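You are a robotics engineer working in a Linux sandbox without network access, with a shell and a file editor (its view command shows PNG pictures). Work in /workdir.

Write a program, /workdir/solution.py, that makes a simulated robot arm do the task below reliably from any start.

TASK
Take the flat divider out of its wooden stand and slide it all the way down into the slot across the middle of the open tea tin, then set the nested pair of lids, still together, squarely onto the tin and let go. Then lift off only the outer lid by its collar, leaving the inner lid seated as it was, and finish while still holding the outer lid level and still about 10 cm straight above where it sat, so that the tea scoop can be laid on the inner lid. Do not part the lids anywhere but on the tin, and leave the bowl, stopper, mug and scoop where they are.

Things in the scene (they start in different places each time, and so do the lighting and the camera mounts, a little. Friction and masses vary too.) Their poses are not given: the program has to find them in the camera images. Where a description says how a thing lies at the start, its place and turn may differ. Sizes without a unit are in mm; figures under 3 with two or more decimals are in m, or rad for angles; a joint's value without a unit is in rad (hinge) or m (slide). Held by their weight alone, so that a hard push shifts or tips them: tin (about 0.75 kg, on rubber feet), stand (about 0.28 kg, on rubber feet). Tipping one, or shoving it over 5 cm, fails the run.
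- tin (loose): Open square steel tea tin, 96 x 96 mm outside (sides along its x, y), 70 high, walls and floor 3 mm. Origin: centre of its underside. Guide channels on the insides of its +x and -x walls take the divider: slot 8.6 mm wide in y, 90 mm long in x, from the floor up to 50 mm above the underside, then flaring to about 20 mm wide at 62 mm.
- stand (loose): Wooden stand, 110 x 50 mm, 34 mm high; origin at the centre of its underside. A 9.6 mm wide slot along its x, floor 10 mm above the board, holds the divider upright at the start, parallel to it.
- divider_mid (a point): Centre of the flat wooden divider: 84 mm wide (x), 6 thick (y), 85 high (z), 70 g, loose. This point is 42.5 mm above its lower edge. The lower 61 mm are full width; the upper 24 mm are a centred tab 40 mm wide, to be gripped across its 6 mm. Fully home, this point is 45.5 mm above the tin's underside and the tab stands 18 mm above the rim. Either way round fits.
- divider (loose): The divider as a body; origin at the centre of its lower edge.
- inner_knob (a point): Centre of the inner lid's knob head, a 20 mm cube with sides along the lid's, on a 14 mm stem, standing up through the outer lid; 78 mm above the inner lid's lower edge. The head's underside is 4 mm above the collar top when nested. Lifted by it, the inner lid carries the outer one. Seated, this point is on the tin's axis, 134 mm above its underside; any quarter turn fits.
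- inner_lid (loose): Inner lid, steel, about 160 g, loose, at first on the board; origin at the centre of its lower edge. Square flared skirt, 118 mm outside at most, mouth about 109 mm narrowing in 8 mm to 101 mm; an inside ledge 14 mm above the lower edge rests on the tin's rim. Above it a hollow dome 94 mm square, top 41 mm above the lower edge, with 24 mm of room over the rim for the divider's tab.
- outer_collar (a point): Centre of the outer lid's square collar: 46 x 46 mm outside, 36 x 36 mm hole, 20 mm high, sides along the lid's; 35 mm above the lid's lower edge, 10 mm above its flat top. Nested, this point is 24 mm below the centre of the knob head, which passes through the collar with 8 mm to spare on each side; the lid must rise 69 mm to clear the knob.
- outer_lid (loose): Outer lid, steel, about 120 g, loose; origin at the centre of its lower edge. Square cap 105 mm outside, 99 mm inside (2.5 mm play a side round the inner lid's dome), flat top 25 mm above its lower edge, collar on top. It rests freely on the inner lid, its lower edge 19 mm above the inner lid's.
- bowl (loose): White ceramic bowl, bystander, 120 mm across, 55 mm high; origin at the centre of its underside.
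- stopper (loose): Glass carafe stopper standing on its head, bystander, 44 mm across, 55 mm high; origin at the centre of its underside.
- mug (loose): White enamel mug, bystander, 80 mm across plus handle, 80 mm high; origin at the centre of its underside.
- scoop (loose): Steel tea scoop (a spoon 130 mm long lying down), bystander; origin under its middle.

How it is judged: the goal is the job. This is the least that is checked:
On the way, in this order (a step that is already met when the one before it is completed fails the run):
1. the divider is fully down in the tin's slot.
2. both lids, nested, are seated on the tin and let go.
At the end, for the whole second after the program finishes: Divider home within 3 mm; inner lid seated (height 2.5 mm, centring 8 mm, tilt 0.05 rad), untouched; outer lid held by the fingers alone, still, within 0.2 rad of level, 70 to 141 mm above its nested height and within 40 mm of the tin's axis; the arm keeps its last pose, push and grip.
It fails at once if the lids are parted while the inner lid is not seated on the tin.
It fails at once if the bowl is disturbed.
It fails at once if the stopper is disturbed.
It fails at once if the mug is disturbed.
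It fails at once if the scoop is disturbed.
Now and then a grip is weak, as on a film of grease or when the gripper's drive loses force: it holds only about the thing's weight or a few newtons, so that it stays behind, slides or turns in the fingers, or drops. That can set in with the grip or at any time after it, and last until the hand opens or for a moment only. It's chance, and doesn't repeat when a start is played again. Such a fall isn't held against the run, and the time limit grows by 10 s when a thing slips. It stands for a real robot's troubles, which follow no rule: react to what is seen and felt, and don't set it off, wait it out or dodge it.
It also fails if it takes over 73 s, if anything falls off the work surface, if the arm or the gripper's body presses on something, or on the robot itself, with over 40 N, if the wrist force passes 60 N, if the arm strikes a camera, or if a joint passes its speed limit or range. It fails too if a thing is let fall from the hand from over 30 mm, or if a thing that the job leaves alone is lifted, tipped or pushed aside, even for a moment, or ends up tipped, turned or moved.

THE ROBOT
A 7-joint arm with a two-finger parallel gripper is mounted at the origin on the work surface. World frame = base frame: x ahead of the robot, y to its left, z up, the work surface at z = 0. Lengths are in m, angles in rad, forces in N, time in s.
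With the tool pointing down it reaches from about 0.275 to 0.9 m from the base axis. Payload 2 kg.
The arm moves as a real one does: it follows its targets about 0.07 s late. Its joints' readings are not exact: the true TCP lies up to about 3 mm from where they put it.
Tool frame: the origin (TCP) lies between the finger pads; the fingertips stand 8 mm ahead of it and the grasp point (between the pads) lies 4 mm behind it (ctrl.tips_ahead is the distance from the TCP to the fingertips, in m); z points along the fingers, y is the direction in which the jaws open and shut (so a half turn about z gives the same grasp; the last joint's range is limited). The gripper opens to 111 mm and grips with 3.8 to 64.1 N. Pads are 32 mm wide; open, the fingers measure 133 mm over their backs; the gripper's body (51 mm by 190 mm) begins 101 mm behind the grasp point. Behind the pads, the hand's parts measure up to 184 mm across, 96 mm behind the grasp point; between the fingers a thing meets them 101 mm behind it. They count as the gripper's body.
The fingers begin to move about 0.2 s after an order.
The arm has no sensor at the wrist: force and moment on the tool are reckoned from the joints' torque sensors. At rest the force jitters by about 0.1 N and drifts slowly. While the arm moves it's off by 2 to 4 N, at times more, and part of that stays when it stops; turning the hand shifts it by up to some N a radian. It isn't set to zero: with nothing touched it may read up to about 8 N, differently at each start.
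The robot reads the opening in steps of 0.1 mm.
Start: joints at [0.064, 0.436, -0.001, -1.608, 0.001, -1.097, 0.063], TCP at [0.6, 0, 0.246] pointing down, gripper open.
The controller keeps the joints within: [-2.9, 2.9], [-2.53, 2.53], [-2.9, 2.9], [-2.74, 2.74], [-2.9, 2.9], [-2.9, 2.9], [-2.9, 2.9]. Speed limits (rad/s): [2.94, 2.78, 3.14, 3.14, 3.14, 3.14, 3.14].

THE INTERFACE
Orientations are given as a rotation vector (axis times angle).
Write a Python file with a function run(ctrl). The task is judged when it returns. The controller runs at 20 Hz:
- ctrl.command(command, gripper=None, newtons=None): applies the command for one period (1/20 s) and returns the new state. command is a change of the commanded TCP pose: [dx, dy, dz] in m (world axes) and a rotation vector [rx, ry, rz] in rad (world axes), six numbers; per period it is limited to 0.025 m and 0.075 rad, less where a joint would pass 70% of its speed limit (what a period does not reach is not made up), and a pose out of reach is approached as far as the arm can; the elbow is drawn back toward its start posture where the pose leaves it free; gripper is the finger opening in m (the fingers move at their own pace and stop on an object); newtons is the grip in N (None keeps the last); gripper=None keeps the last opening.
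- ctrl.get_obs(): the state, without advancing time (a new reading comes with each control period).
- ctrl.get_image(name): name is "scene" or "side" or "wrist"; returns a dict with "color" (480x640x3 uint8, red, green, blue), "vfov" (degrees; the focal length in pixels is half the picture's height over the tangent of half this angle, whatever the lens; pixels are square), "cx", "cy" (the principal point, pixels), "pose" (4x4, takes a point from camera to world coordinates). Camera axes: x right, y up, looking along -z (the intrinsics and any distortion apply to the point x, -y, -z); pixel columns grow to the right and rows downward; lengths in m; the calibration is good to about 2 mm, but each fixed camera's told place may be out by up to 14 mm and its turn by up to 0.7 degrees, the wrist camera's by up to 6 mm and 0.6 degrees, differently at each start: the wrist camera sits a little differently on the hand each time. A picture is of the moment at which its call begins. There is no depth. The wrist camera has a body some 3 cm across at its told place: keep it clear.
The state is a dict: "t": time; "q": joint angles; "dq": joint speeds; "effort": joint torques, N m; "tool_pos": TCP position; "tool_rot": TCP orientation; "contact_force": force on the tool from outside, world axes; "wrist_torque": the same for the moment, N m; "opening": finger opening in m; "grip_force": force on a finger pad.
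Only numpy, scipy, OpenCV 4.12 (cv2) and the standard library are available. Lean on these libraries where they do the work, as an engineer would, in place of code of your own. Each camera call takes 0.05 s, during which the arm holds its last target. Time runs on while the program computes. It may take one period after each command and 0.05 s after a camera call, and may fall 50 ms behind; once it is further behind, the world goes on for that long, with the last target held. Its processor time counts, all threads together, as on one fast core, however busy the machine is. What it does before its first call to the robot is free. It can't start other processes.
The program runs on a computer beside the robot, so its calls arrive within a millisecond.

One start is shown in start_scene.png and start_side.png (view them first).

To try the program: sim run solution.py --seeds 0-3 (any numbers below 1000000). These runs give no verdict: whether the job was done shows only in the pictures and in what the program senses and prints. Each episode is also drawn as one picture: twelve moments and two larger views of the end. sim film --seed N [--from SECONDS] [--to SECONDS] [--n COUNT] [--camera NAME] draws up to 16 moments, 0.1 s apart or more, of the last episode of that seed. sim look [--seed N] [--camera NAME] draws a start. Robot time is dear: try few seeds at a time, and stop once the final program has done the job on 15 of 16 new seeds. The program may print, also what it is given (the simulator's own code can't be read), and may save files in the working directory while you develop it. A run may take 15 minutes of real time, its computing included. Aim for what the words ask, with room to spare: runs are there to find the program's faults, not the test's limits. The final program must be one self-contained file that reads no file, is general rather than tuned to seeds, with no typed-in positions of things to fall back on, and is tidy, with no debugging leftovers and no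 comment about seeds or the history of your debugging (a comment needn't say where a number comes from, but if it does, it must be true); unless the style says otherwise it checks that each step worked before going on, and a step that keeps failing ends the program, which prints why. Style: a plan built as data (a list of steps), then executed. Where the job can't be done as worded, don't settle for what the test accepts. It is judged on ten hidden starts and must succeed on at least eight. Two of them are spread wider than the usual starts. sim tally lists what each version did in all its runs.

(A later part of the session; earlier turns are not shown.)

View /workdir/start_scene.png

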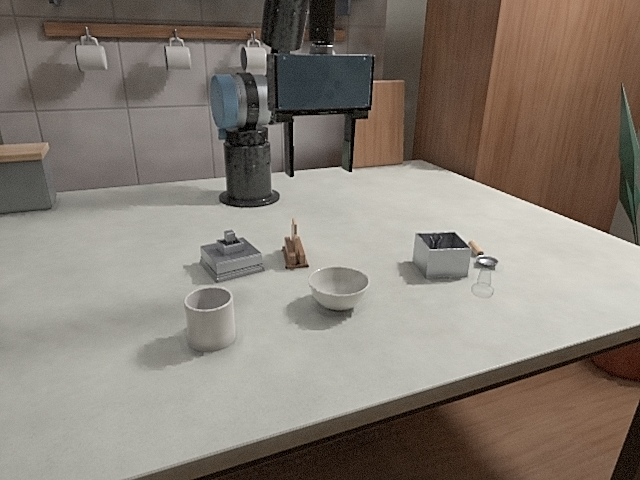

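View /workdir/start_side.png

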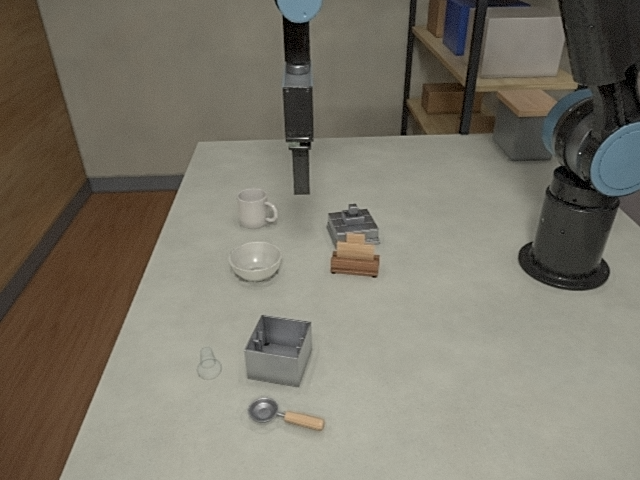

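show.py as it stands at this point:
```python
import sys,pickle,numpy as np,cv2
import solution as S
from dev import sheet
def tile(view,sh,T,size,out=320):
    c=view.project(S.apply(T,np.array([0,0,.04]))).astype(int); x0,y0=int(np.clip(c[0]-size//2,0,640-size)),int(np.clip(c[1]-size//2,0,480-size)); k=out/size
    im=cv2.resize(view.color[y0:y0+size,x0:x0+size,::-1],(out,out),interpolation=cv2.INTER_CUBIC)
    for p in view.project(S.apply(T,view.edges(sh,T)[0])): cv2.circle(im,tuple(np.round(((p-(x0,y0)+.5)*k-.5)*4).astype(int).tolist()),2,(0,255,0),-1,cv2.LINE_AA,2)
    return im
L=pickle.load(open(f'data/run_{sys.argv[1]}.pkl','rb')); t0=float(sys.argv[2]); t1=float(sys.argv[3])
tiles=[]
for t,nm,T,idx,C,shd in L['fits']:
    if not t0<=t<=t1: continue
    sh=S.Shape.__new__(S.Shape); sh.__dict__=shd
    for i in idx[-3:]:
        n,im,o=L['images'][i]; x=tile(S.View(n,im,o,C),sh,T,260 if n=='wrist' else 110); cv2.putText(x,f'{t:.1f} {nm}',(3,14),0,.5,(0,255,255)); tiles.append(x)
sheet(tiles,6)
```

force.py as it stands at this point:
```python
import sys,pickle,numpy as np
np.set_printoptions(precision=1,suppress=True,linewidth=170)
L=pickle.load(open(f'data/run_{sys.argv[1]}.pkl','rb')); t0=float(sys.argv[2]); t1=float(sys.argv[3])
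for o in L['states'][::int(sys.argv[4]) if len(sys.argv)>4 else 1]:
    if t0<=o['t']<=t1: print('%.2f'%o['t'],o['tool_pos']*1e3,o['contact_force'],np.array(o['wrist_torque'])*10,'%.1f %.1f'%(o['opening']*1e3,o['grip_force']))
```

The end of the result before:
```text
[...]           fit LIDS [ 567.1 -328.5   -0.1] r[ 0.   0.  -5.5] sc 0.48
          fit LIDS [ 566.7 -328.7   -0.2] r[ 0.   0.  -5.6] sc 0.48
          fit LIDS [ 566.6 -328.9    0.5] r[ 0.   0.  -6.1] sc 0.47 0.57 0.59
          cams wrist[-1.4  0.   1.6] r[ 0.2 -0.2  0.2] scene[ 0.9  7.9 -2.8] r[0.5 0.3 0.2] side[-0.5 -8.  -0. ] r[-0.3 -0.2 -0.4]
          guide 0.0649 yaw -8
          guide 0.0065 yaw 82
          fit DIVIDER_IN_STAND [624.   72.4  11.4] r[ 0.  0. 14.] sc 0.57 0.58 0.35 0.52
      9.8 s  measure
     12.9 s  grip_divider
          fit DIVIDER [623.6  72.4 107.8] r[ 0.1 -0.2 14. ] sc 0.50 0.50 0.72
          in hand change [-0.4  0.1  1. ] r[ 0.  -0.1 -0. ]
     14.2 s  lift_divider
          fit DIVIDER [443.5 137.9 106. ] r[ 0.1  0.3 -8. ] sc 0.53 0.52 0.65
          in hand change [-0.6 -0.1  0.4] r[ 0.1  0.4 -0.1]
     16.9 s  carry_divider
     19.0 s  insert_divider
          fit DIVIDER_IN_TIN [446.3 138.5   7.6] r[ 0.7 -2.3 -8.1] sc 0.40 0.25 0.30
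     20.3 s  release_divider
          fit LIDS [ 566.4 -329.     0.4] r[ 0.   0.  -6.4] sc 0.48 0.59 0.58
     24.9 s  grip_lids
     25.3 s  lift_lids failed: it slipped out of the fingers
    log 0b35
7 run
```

```bash
cd /workdir; python3 show.py 0b35 8 21; mv m.png m2.png; python3 show.py 7081 8 40;  python3 force.py 7081 18.8 20 2; echo;python3 force.py 0b35 18.4 19.3 2; echo; python3 force.py 0b35 24.5 25.5; python3 -c "
import pickle,numpy as np
np.set_printoptions(precision=1,suppress=True)
for k in '7081 0b35 07f8 909f 4e2b'.split():
  L=pickle.load(open(f'data/run_{k}.pkl','rb')); print(k)
  for f in L['fits'][:11]: print('  ',f[1],f[2][:3,3]*1e3)
"
```

View /workdir/m.png

View /workdir/m2.png

```text
18.89 [ 552.7 -131.6   66.4] [1.7 0.5 1.1] [ 0.4 -0.5  0.2] 6.0 7.7
18.99 [ 553.1 -131.5   65.6] [1.9 0.5 1. ] [ 0.7 -0.8  0.2] 6.0 7.7
19.09 [ 553.2 -131.5   63.9] [2.  0.4 1. ] [ 0.2 -1.2  0.1] 6.0 7.7
19.19 [ 553.  -131.6   62.1] [1.6 0.  0.9] [-0.2 -1.   0. ] 6.0 7.7
19.29 [ 552.8 -131.6   60.4] [ 1.5 -0.2  1.6] [-0.3 -1.1  0. ] 6.0 7.7
19.39 [ 552.8 -131.6   58.9] [ 1.5 -0.4  1.6] [-0.7 -1.1 -0.1] 6.0 7.7
19.49 [ 552.7 -131.6   58.1] [ 1.6 -0.6  1.6] [-1.2 -1.4 -0. ] 6.0 7.7
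19.59 [ 552.6 -131.5   58.1] [ 1.6 -0.4  0.7] [-0.6 -1.  -0.1] 6.0 7.7
19.69 [ 552.6 -131.4   58.1] [ 1.7 -0.3  0.3] [-0.3 -1.1  0. ] 6.0 7.7
19.79 [ 552.5 -131.4   58.1] [ 1.6 -0.3  1. ] [-0.3 -0.9 -0.1] 21.0 0.0
19.89 [ 552.5 -131.4   58.1] [ 1.7 -0.3  0.9] [-0.2 -1.2  0. ] 25.4 0.0
19.99 [ 551.9 -131.3   58.6] [1.9 0.1 0.2] [-0.  -1.3  0.2] 25.9 0.0

18.43 [445.2 137.3  69.6] [-1.3  4.6  0.2] [ 5.   3.9 -7.4] 6.0 20.0
18.52 [445.  137.3  68.5] [-1.3  4.3  0.7] [ 4.4  4.  -7.1] 6.0 20.0
18.62 [445.8 137.6  68.2] [-1.5  4.3  0.8] [ 4.7  4.1 -7.6] 6.0 20.0
18.73 [445.9 137.7  67.1] [-1.3  4.   0.6] [ 4.6  3.6 -6.9] 6.0 20.0
18.82 [445.6 137.6  65.4] [-1.4  3.9  0.3] [ 4.5  3.3 -6.5] 6.0 20.0
18.93 [445.9 137.6  64.5] [-4.9  3.2 35.3] [ 1.8 13.1 -6.7] 6.0 20.0
19.02 [445.9 137.6  64.5] [-3.9  2.7 26.8] [ 0.9 10.4 -6.9] 6.0 20.0
19.12 [445.9 137.6  64.5] [-4.1  3.6 26. ] [ 3.7 10.7 -7. ] 6.0 20.0
19.23 [445.9 137.5  64.5] [-3.7  4.1 25.2] [ 4.7 10.1 -6.8] 6.0 20.0

24.53 [ 566.5 -329.    79.5] [-0.7  3.   0.5] [ 3.9  1.5 -4.7] 44.0 0.0
24.58 [ 566.6 -329.1   79.5] [-0.7  2.9  0.3] [ 4.   1.4 -4.5] 44.0 0.0
24.63 [ 566.6 -329.1   79.5] [-0.7  3.   0.3] [ 4.   1.4 -4.6] 37.7 0.0
24.68 [ 566.7 -329.2   79.4] [-0.6  3.   0.4] [ 3.9  1.3 -4.6] 26.1 0.0
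24.73 [ 566.7 -329.2   79.4] [-1.1  3.   1. ] [ 3.9  2.2 -5.1] 19.9 30.0
24.78 [ 566.7 -329.2   79.4] [-0.9  2.7  0.8] [ 4.3  1.4 -5. ] 19.9 30.0
24.83 [ 566.7 -329.2   79.4] [-0.8  2.7  0.5] [ 3.9  1.3 -5. ] 19.9 30.0
24.88 [ 566.7 -329.2   79.4] [-0.5  2.5  0.5] [ 3.7  1.1 -4.9] 19.9 30.0
24.93 [ 566.7 -329.2   79.4] [-0.3  2.4  0.2] [ 3.5  0.8 -5. ] 19.9 18.1
24.98 [ 566.6 -329.1   79.5] [-0.8  2.6 -1. ] [ 3.8  1.5 -5. ] 19.9 14.4
25.03 [ 566.6 -329.1   79.8] [-0.6  2.5 -1.2] [ 3.1  1.5 -5.1] 19.9 14.0
25.08 [ 565.9 -328.7   81. ] [-0.4  2.7 -1.3] [ 3.1  1.5 -4.8] 19.9 13.9
25.13 [ 565.  -328.3   83.6] [-1.   3.4 -1.8] [ 4.   2.2 -5.7] 19.9 13.9
25.18 [ 564.7 -328.1   88. ] [-1.1  3.9 -1. ] [ 4.   2.9 -6.1] 19.9 13.9
25.23 [ 565.  -328.2   93.9] [-1.8  4.8 -0.6] [ 5.6  4.2 -7.5] 19.4 13.7
25.28 [ 565.7 -328.6  100.8] [-1.7  4.8  1.3] [ 5.5  4.4 -8.2] 7.4 0.0
25.33 [ 566.7 -329.2  107.7] [-1.1  4.7  2.2] [ 6.2  2.5 -7.2] 2.6 0.0
25.38 [ 567.9 -329.9  112.1] [-0.5  4.8  2.5] [ 6.3  2.  -7.4] 0.9 0.0
25.43 [ 568.4 -330.2  113.2] [-1.   5.2  1.6] [ 6.9  2.4 -7.5] 0.5 0.0
25.48 [ 568.3 -330.   112.7] [-0.5  4.9  1.4] [ 6.1  2.  -7. ] 0.5 0.0
7081
   TIN [ 554.  -130.8    1. ]
   TIN [ 553.5 -130.8    0.5]
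   LIDS [465.8  13.2   0.4]
   STAND [597.6 276.1   0.6]
   TIN [ 553.6 -131.     0.9]
   LIDS [465.7  13.4   0.3]
   STAND [597.6 276.1   0.8]
   TIN [ 553.6 -131.     0.3]
   LIDS [465.9  13.2   0.7]
   STAND [597.7 276.    1. ]
   DIVIDER_IN_STAND [598.3 275.8  11.2]
0b35
   TIN [442.8 136.    3.1]
   TIN [442.3 139.8   0.5]
   LIDS [ 567.1 -328.5   -0.1]
   STAND [624.2  72.1   0.3]
   TIN [444.  137.8   2.6]
   LIDS [ 566.7 -328.7   -0.2]
   STAND [623.9  72.1   1. ]
   TIN [443.8 137.7   2.1]
   LIDS [ 566.6 -328.9    0.5]
   STAND [624.2  72.1   0.9]
   DIVIDER_IN_STAND [624.   72.4  11.4]
07f8
   TIN [505.1 343.8   0.1]
   TIN [508.8 346.6  -0. ]
   LIDS [439.4 -51.4  -1.2]
   STAND [ 521.2 -171.2    2. ]
   TIN [508.5 343.3  -0.2]
   LIDS [439.5 -51.   -1.4]
   STAND [ 521.5 -171.1    2.5]
   TIN [508.5 343.3  -0.4]
   LIDS [439.6 -51.1  -0.9]
   STAND [ 521.4 -171.1    2.4]
   DIVIDER_IN_STAND [ 521.3 -171.    12. ]
909f
   TIN [544.7 -76.7  -3.7]
   TIN [542.7 -77.   -4.4]
   LIDS [626.  116.   -4.1]
   STAND [ 608.3 -300.4   -0.5]
   TIN [543.6 -75.9  -3.7]
   LIDS [626.3 115.9  -4.1]
   STAND [ 608.5 -300.4   -0.6]
   TIN [543.7 -76.   -3.5]
   LIDS [626.4 116.   -4. ]
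   STAND [ 608.5 -300.4   -0.8]
   DIVIDER_IN_STAND [ 608.6 -300.4    9.7]
4e2b
   TIN [552.2 -19.7  -1.3]
   TIN [556.2 -24.8  -2.7]
   LIDS [440.7 135.6  -2.1]
   STAND [ 589.6 -243.6   -0.9]
   TIN [556.8 -20.2  -1. ]
   LIDS [440.6 135.4  -1.7]
   STAND [ 589.3 -243.9   -1.7]
   TIN [556.7 -20.1  -1.8]
   LIDS [440.6 135.4  -1.1]
   STAND [ 589.2 -244.1   -1.7]
   DIVIDER_IN_STAND [ 589.5 -243.8    9.7]
```

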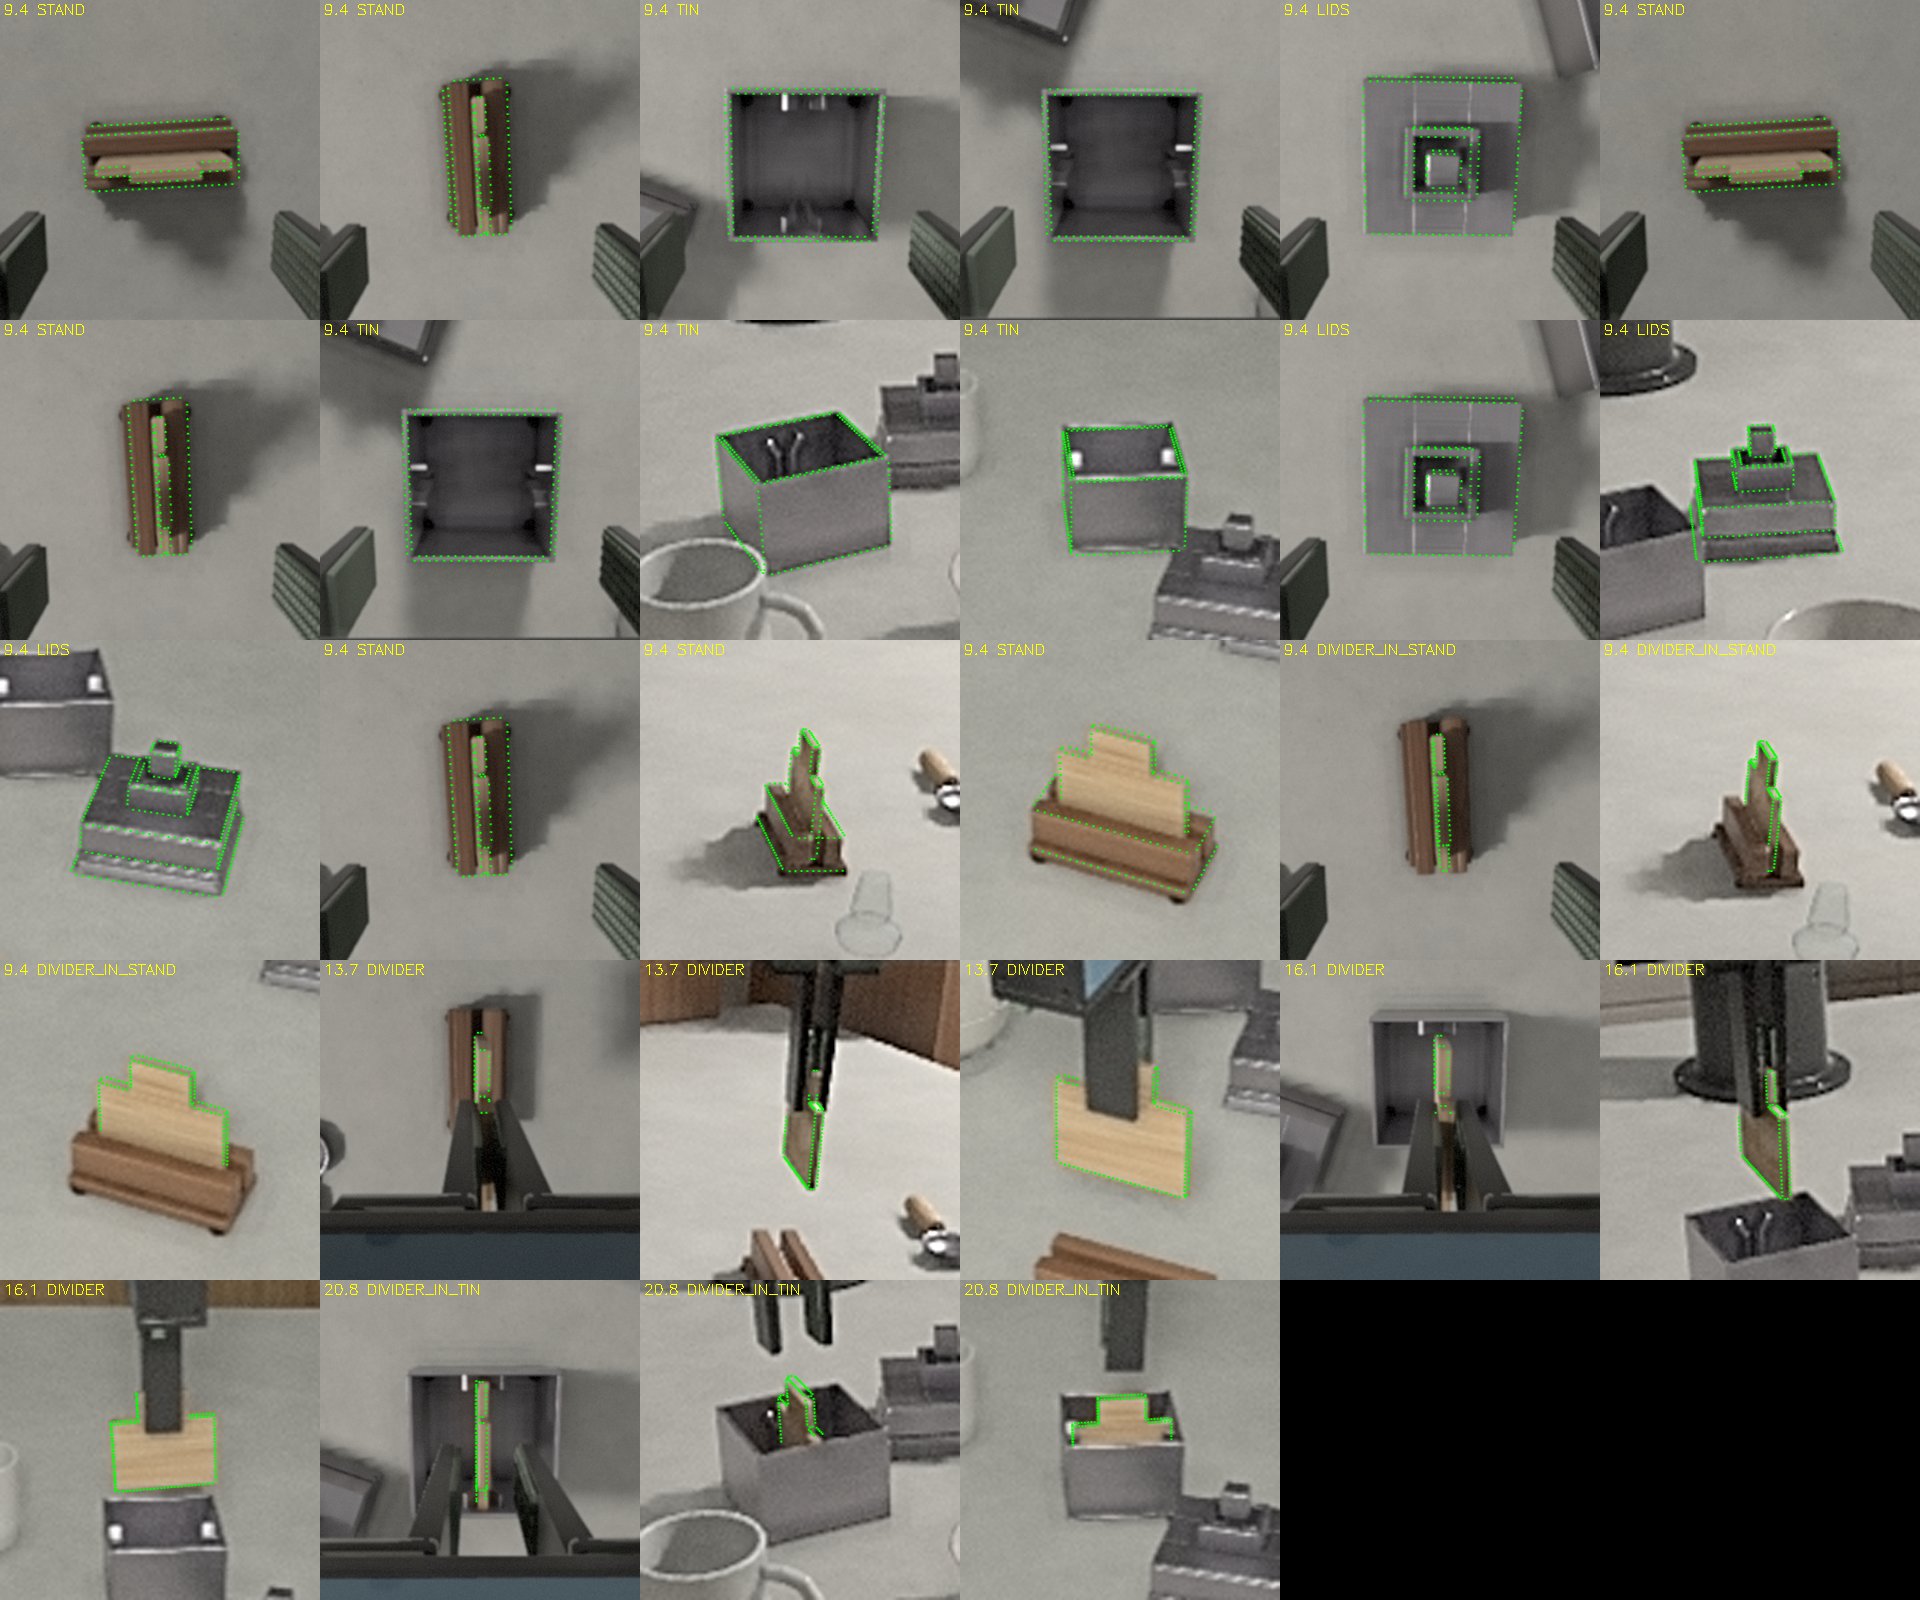

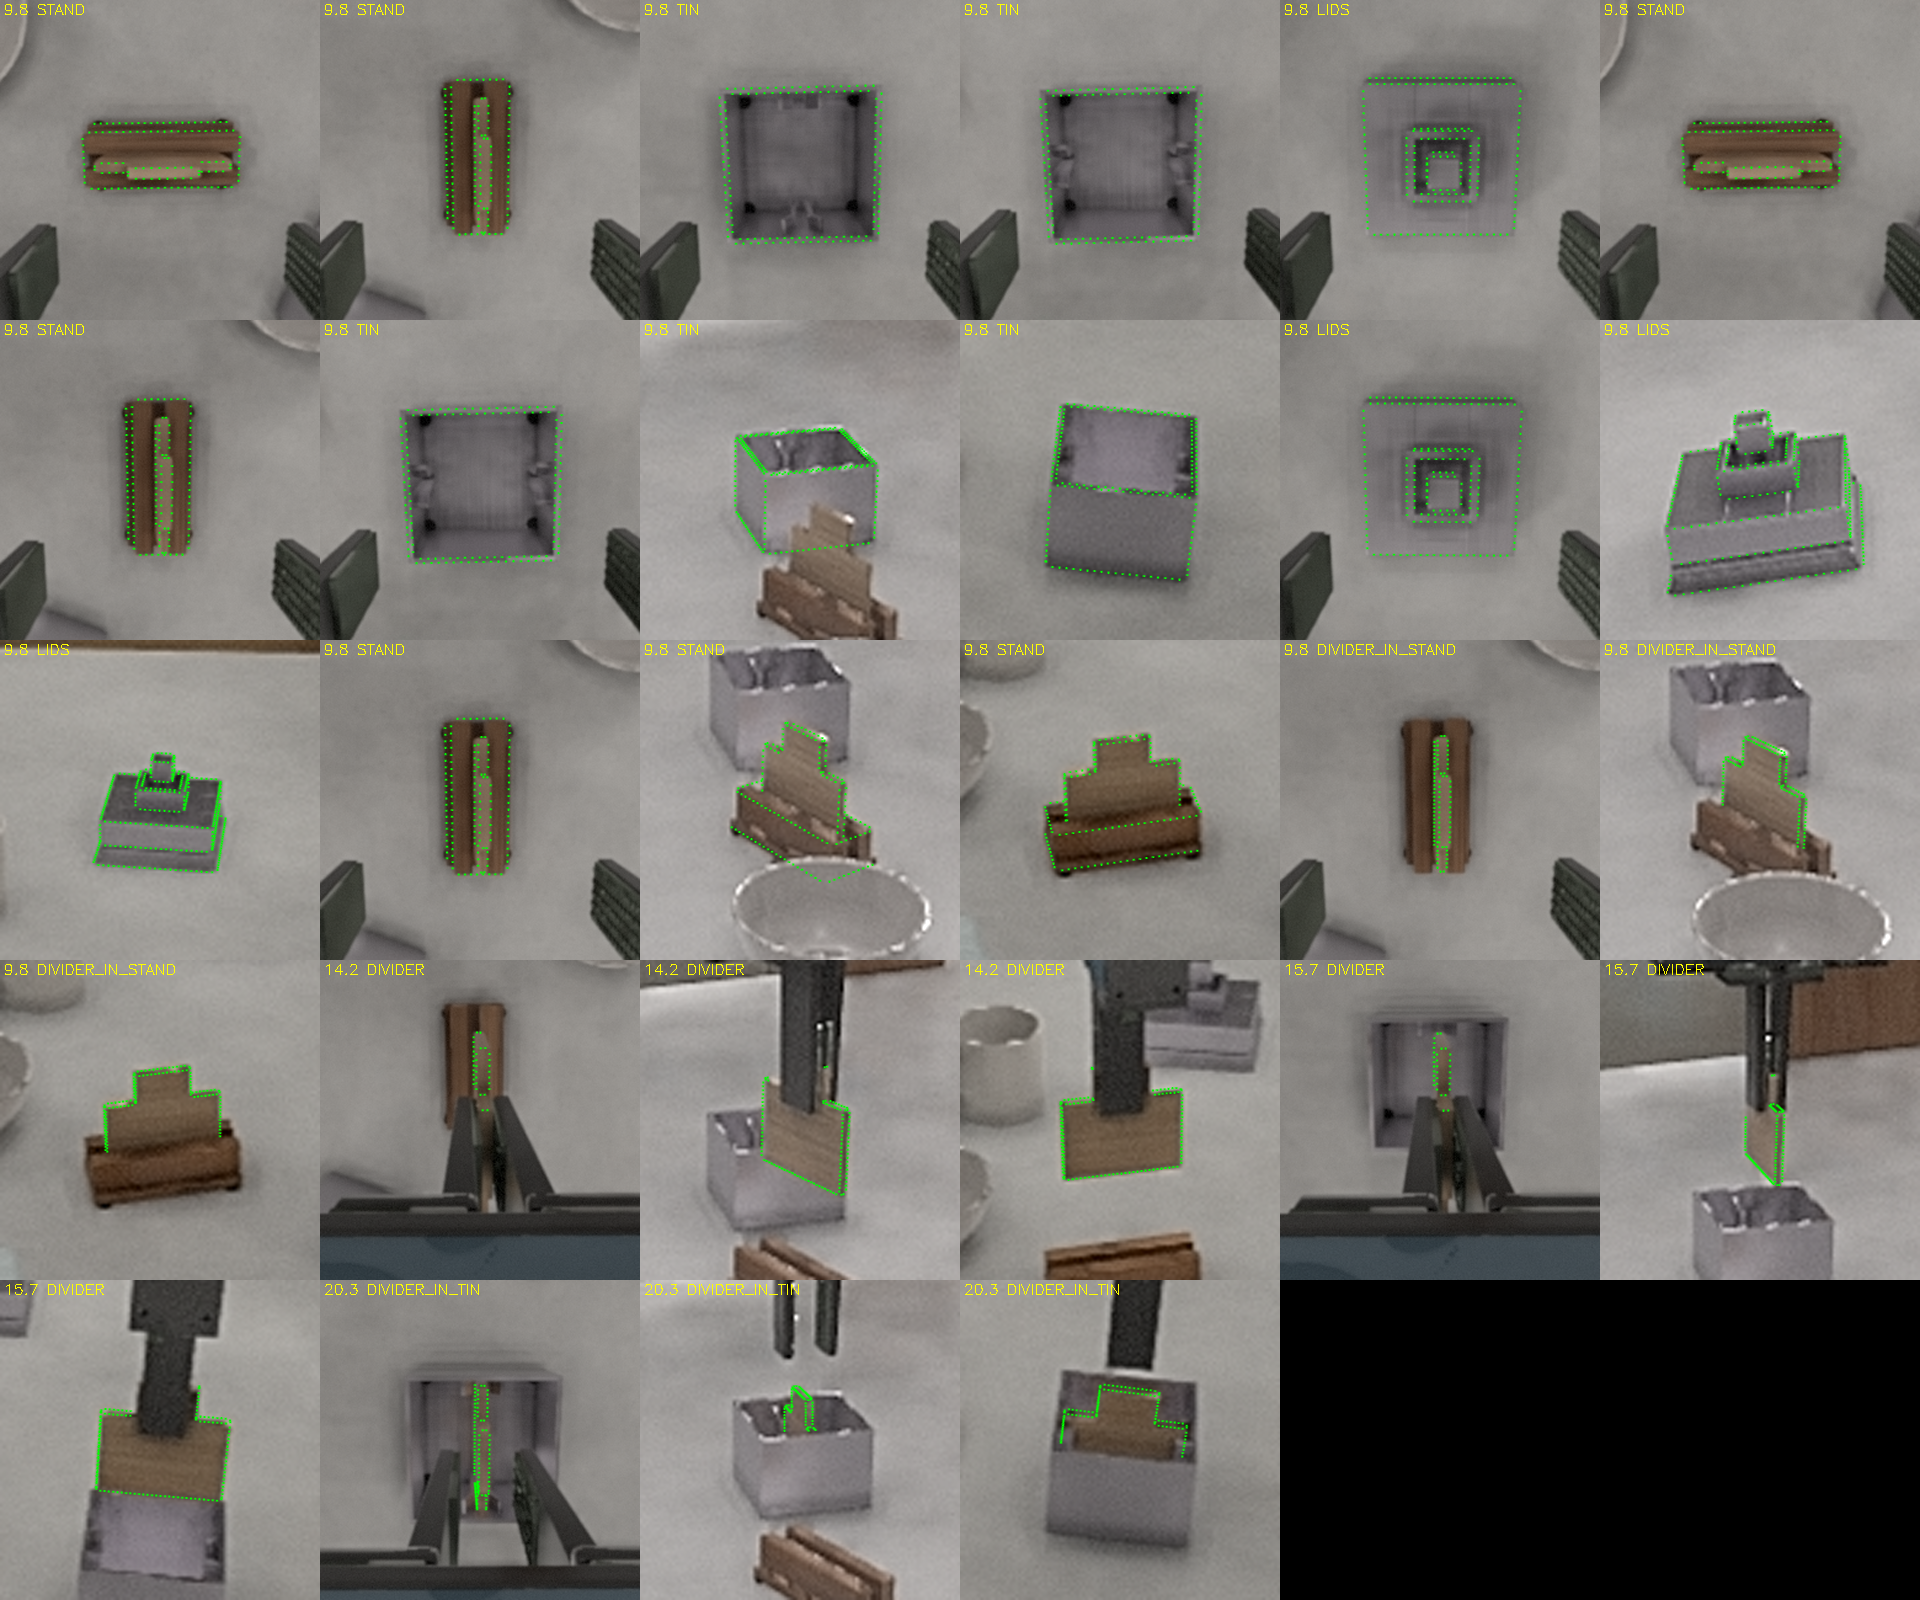

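```bash
cd /workdir; cat > grips.py <<'E'
import sys,pickle,glob,numpy as np
for f in sorted(glob.glob('data/run_*.pkl')) if len(sys.argv)<2 else [f'data/run_{k}.pkl' for k in sys.argv[1:]]:
    L=pickle.load(open(f,'rb')); last=0; out=[]
    for o in L['states']:
        if abs(o['grip_force']-last)>1.5: last=o['grip_force']; out.append('%.1f:%.0fN@z%.0f'%(o['t'],last,o['tool_pos'][2]*1e3))
    print(f[9:13],' '.join(out))
E
python3 grips.py; python3 force.py 7081 12 18 4
cat > t5.py <<'E'
import pickle,glob,cv2,numpy as np
from scipy.ndimage import map_coordinates
# straightness of the table's long edges in the fixed cameras
for f in sorted(glob.glob('data/sv_*'))[:6]:
    d=pickle.load(open(f,'rb'))
    c=cv2.GaussianBlur(d[2]['color'].astype(np.float32),(0,0),.8); w=c[...,0]-c[...,2]
    g=c[...,2]; P=[]
    for r in range(215,476,4):
        row=np.gradient(g[r,:260]); k=row[2:-2].argmax()+2
        P.append((r,k+.5*(row[k-1]-row[k+1])/(row[k-1]-2*row[k]+row[k+1])))
    P=np.array(P); a=np.polyfit(P[:,0],P[:,1],2); res=P[:,1]-np.polyval(a,P[:,0])
    g=cv2.GaussianBlur(d[1]['color'].astype(np.float32),(0,0),.8)[...,2]; Q=[]
    for x in range(260,600,4):
        col=np.gradient(g[300:,x]); k=col[2:-2].argmin()+2
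        Q.append((x,k+.5*(col[k-1]-col[k+1])/(col[k-1]-2*col[k]+col[k+1])))
    Q=np.array(Q); b=np.polyfit(Q[:,0],Q[:,1],2); r2=Q[:,1]-np.polyval(b,Q[:,0])
    print('side sag %.2f px rms %.2f | scene sag %.2f rms %.2f'%(a[0]*130**2,res.std(),b[0]*170**2,r2.std()))
E
python3 t5.py
```

```text
07f8 13.2:20N@z73 21.2:0N@z65 26.5:30N@z78 33.4:0N@z135 38.5:25N@z113
0b35 12.7:20N@z72 19.3:0N@z64 24.7:30N@z79 24.9:18N@z79 25.0:14N@z79 25.3:0N@z101
2287 12.2:20N@z68 18.9:0N@z61 23.9:30N@z80 29.7:0N@z136 34.4:25N@z113
2b42 12.3:20N@z69 19.5:0N@z62 24.6:30N@z80 30.3:0N@z137 34.4:25N@z115
4e2b 11.9:20N@z69 18.3:0N@z62 23.4:30N@z78 29.2:0N@z134 34.3:25N@z112
4fbf 13.4:20N@z67 20.5:0N@z60 26.4:30N@z77 33.7:0N@z134 38.7:25N@z112
7081 12.3:20N@z71 14.0:10N@z165 14.0:8N@z164 19.7:0N@z58
909f 12.2:20N@z70 19.2:0N@z63 24.5:30N@z75 30.3:0N@z131 35.9:25N@z110
12.09 [598.7 275.9  71.3] [ 1.4 -0.1 -0.7] [ 0.1 -0.5  0.3] 30.0 0.0
12.29 [598.6 275.6  71. ] [ 1.4 -0.2 -0.2] [ 0.1 -0.8  0.4] 6.0 20.0
12.49 [598.5 275.6  71. ] [ 1.5 -0.  -1.5] [ 0.2 -0.7  0.2] 6.0 20.0
12.69 [597.4 275.1  75.5] [ 0.8 -0.5 -2.4] [ 0.2 -0.3  0.1] 6.0 20.0
12.89 [598.6 275.6  99.8] [ 1.1  0.3 -1.6] [ 0.6 -0.3  0.4] 6.0 20.0
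13.09 [598.9 275.8 124.2] [ 1.6  0.3 -1.6] [ 0.3 -0.7  0.5] 6.0 20.0
13.29 [598.6 275.6 146.9] [ 1.2 -0.3 -2.1] [ 0.1 -0.2  0.2] 6.0 20.0
13.49 [599.3 276.  165.5] [ 2.1 -0.2 -0.4] [-0.1 -1.   0.4] 6.0 20.0
13.84 [598.9 275.8 166.2] [ 2.1  0.3 -1. ] [ 0.3 -1.2  0.5] 6.0 20.0
14.04 [596.8 269.4 163.8] [ 1.8  2.3 -0.8] [ 2.  -1.3  0.7] 6.0 7.9
14.24 [592.4 230.6 164.2] [ 1.6  0.5 -1.1] [ 0.5 -1.1  0.4] 6.0 7.7
14.44 [587.7 179.1 165.6] [ 1.7 -0.4 -1.1] [-0.2 -1.1  0.1] 6.0 7.7
14.64 [582.4 129.9 165.6] [ 0.   0.1 -1.8] [0.4 0.2 0. ] 6.0 7.7
14.84 [577.   80.6 165.8] [ 1.8 -0.2 -0.7] [-0.  -1.5  0.3] 6.0 7.7
15.04 [571.7  31.3 165.9] [ 0.7 -0.5 -1.4] [-0.2 -0.4 -0. ] 6.0 7.7
15.24 [566.3 -18.  166.1] [1.1 0.3 0.4] [ 0.1 -1.6  0.1] 6.0 7.7
15.44 [561.4 -67.3 166.2] [ 2.  -1.  -1.4] [-0.6 -1.6 -0.3] 6.0 7.7
15.64 [ 555.6 -114.3  167.1] [2.2 0.2 0.5] [-0.4 -2.   0.6] 6.0 7.7
15.84 [ 553.4 -134.   166.7] [ 2.9 -0.8  0. ] [-0.9 -2.6  0.2] 6.0 7.7
16.19 [ 555.3 -129.6  166.8] [ 2.2 -0.8 -0.2] [-0.5 -2.  -0.2] 6.0 7.7
16.39 [ 556.3 -130.3  156.8] [ 1.9 -0.5  0.7] [-0.3 -1.9 -0.1] 6.0 7.7
16.59 [ 552.7 -130.7  138.4] [ 0.6  0.6 -1.9] [0.4 0.2 0.2] 6.0 7.7
16.79 [ 552.8 -131.8  136.9] [ 0.3  0.5 -0.9] [0.2 0.3 0.2] 6.0 7.7
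16.99 [ 553.2 -132.3  137.1] [ 0.3  0.5 -1. ] [0.3 0.4 0.3] 6.0 7.7
17.19 [ 553.1 -131.6  136.4] [ 0.8  0.7 -0.6] [ 0.4 -0.   0.3] 6.0 7.7
17.39 [ 554.1 -131.8  134.1] [0.4 1.1 0.5] [ 0.6 -0.2  0.5] 6.0 7.7
17.59 [ 552.8 -131.5  122.8] [ 1.5  0.7 -0.4] [ 0.3 -0.7  0.3] 6.0 7.7
17.79 [ 552.8 -131.5  113. ] [ 1.6  0.8 -0. ] [ 0.3 -0.9  0.4] 6.0 7.7
17.99 [ 552.9 -131.5  103.5] [1.9 0.8 0.1] [ 0.4 -1.2  0.3] 6.0 7.7
side sag -0.01 px rms 0.06 | scene sag 1.62 rms 12.12
side sag -0.02 px rms 0.09 | scene sag 3.95 rms 12.02
side sag -0.03 px rms 0.06 | scene sag -9.76 rms 14.09
side sag 0.01 px rms 0.08 | scene sag -13.32 rms 18.71
side sag -0.02 px rms 0.07 | scene sag 1.32 rms 11.01
side sag 0.04 px rms 0.13 | scene sag 0.01 rms 0.06
```

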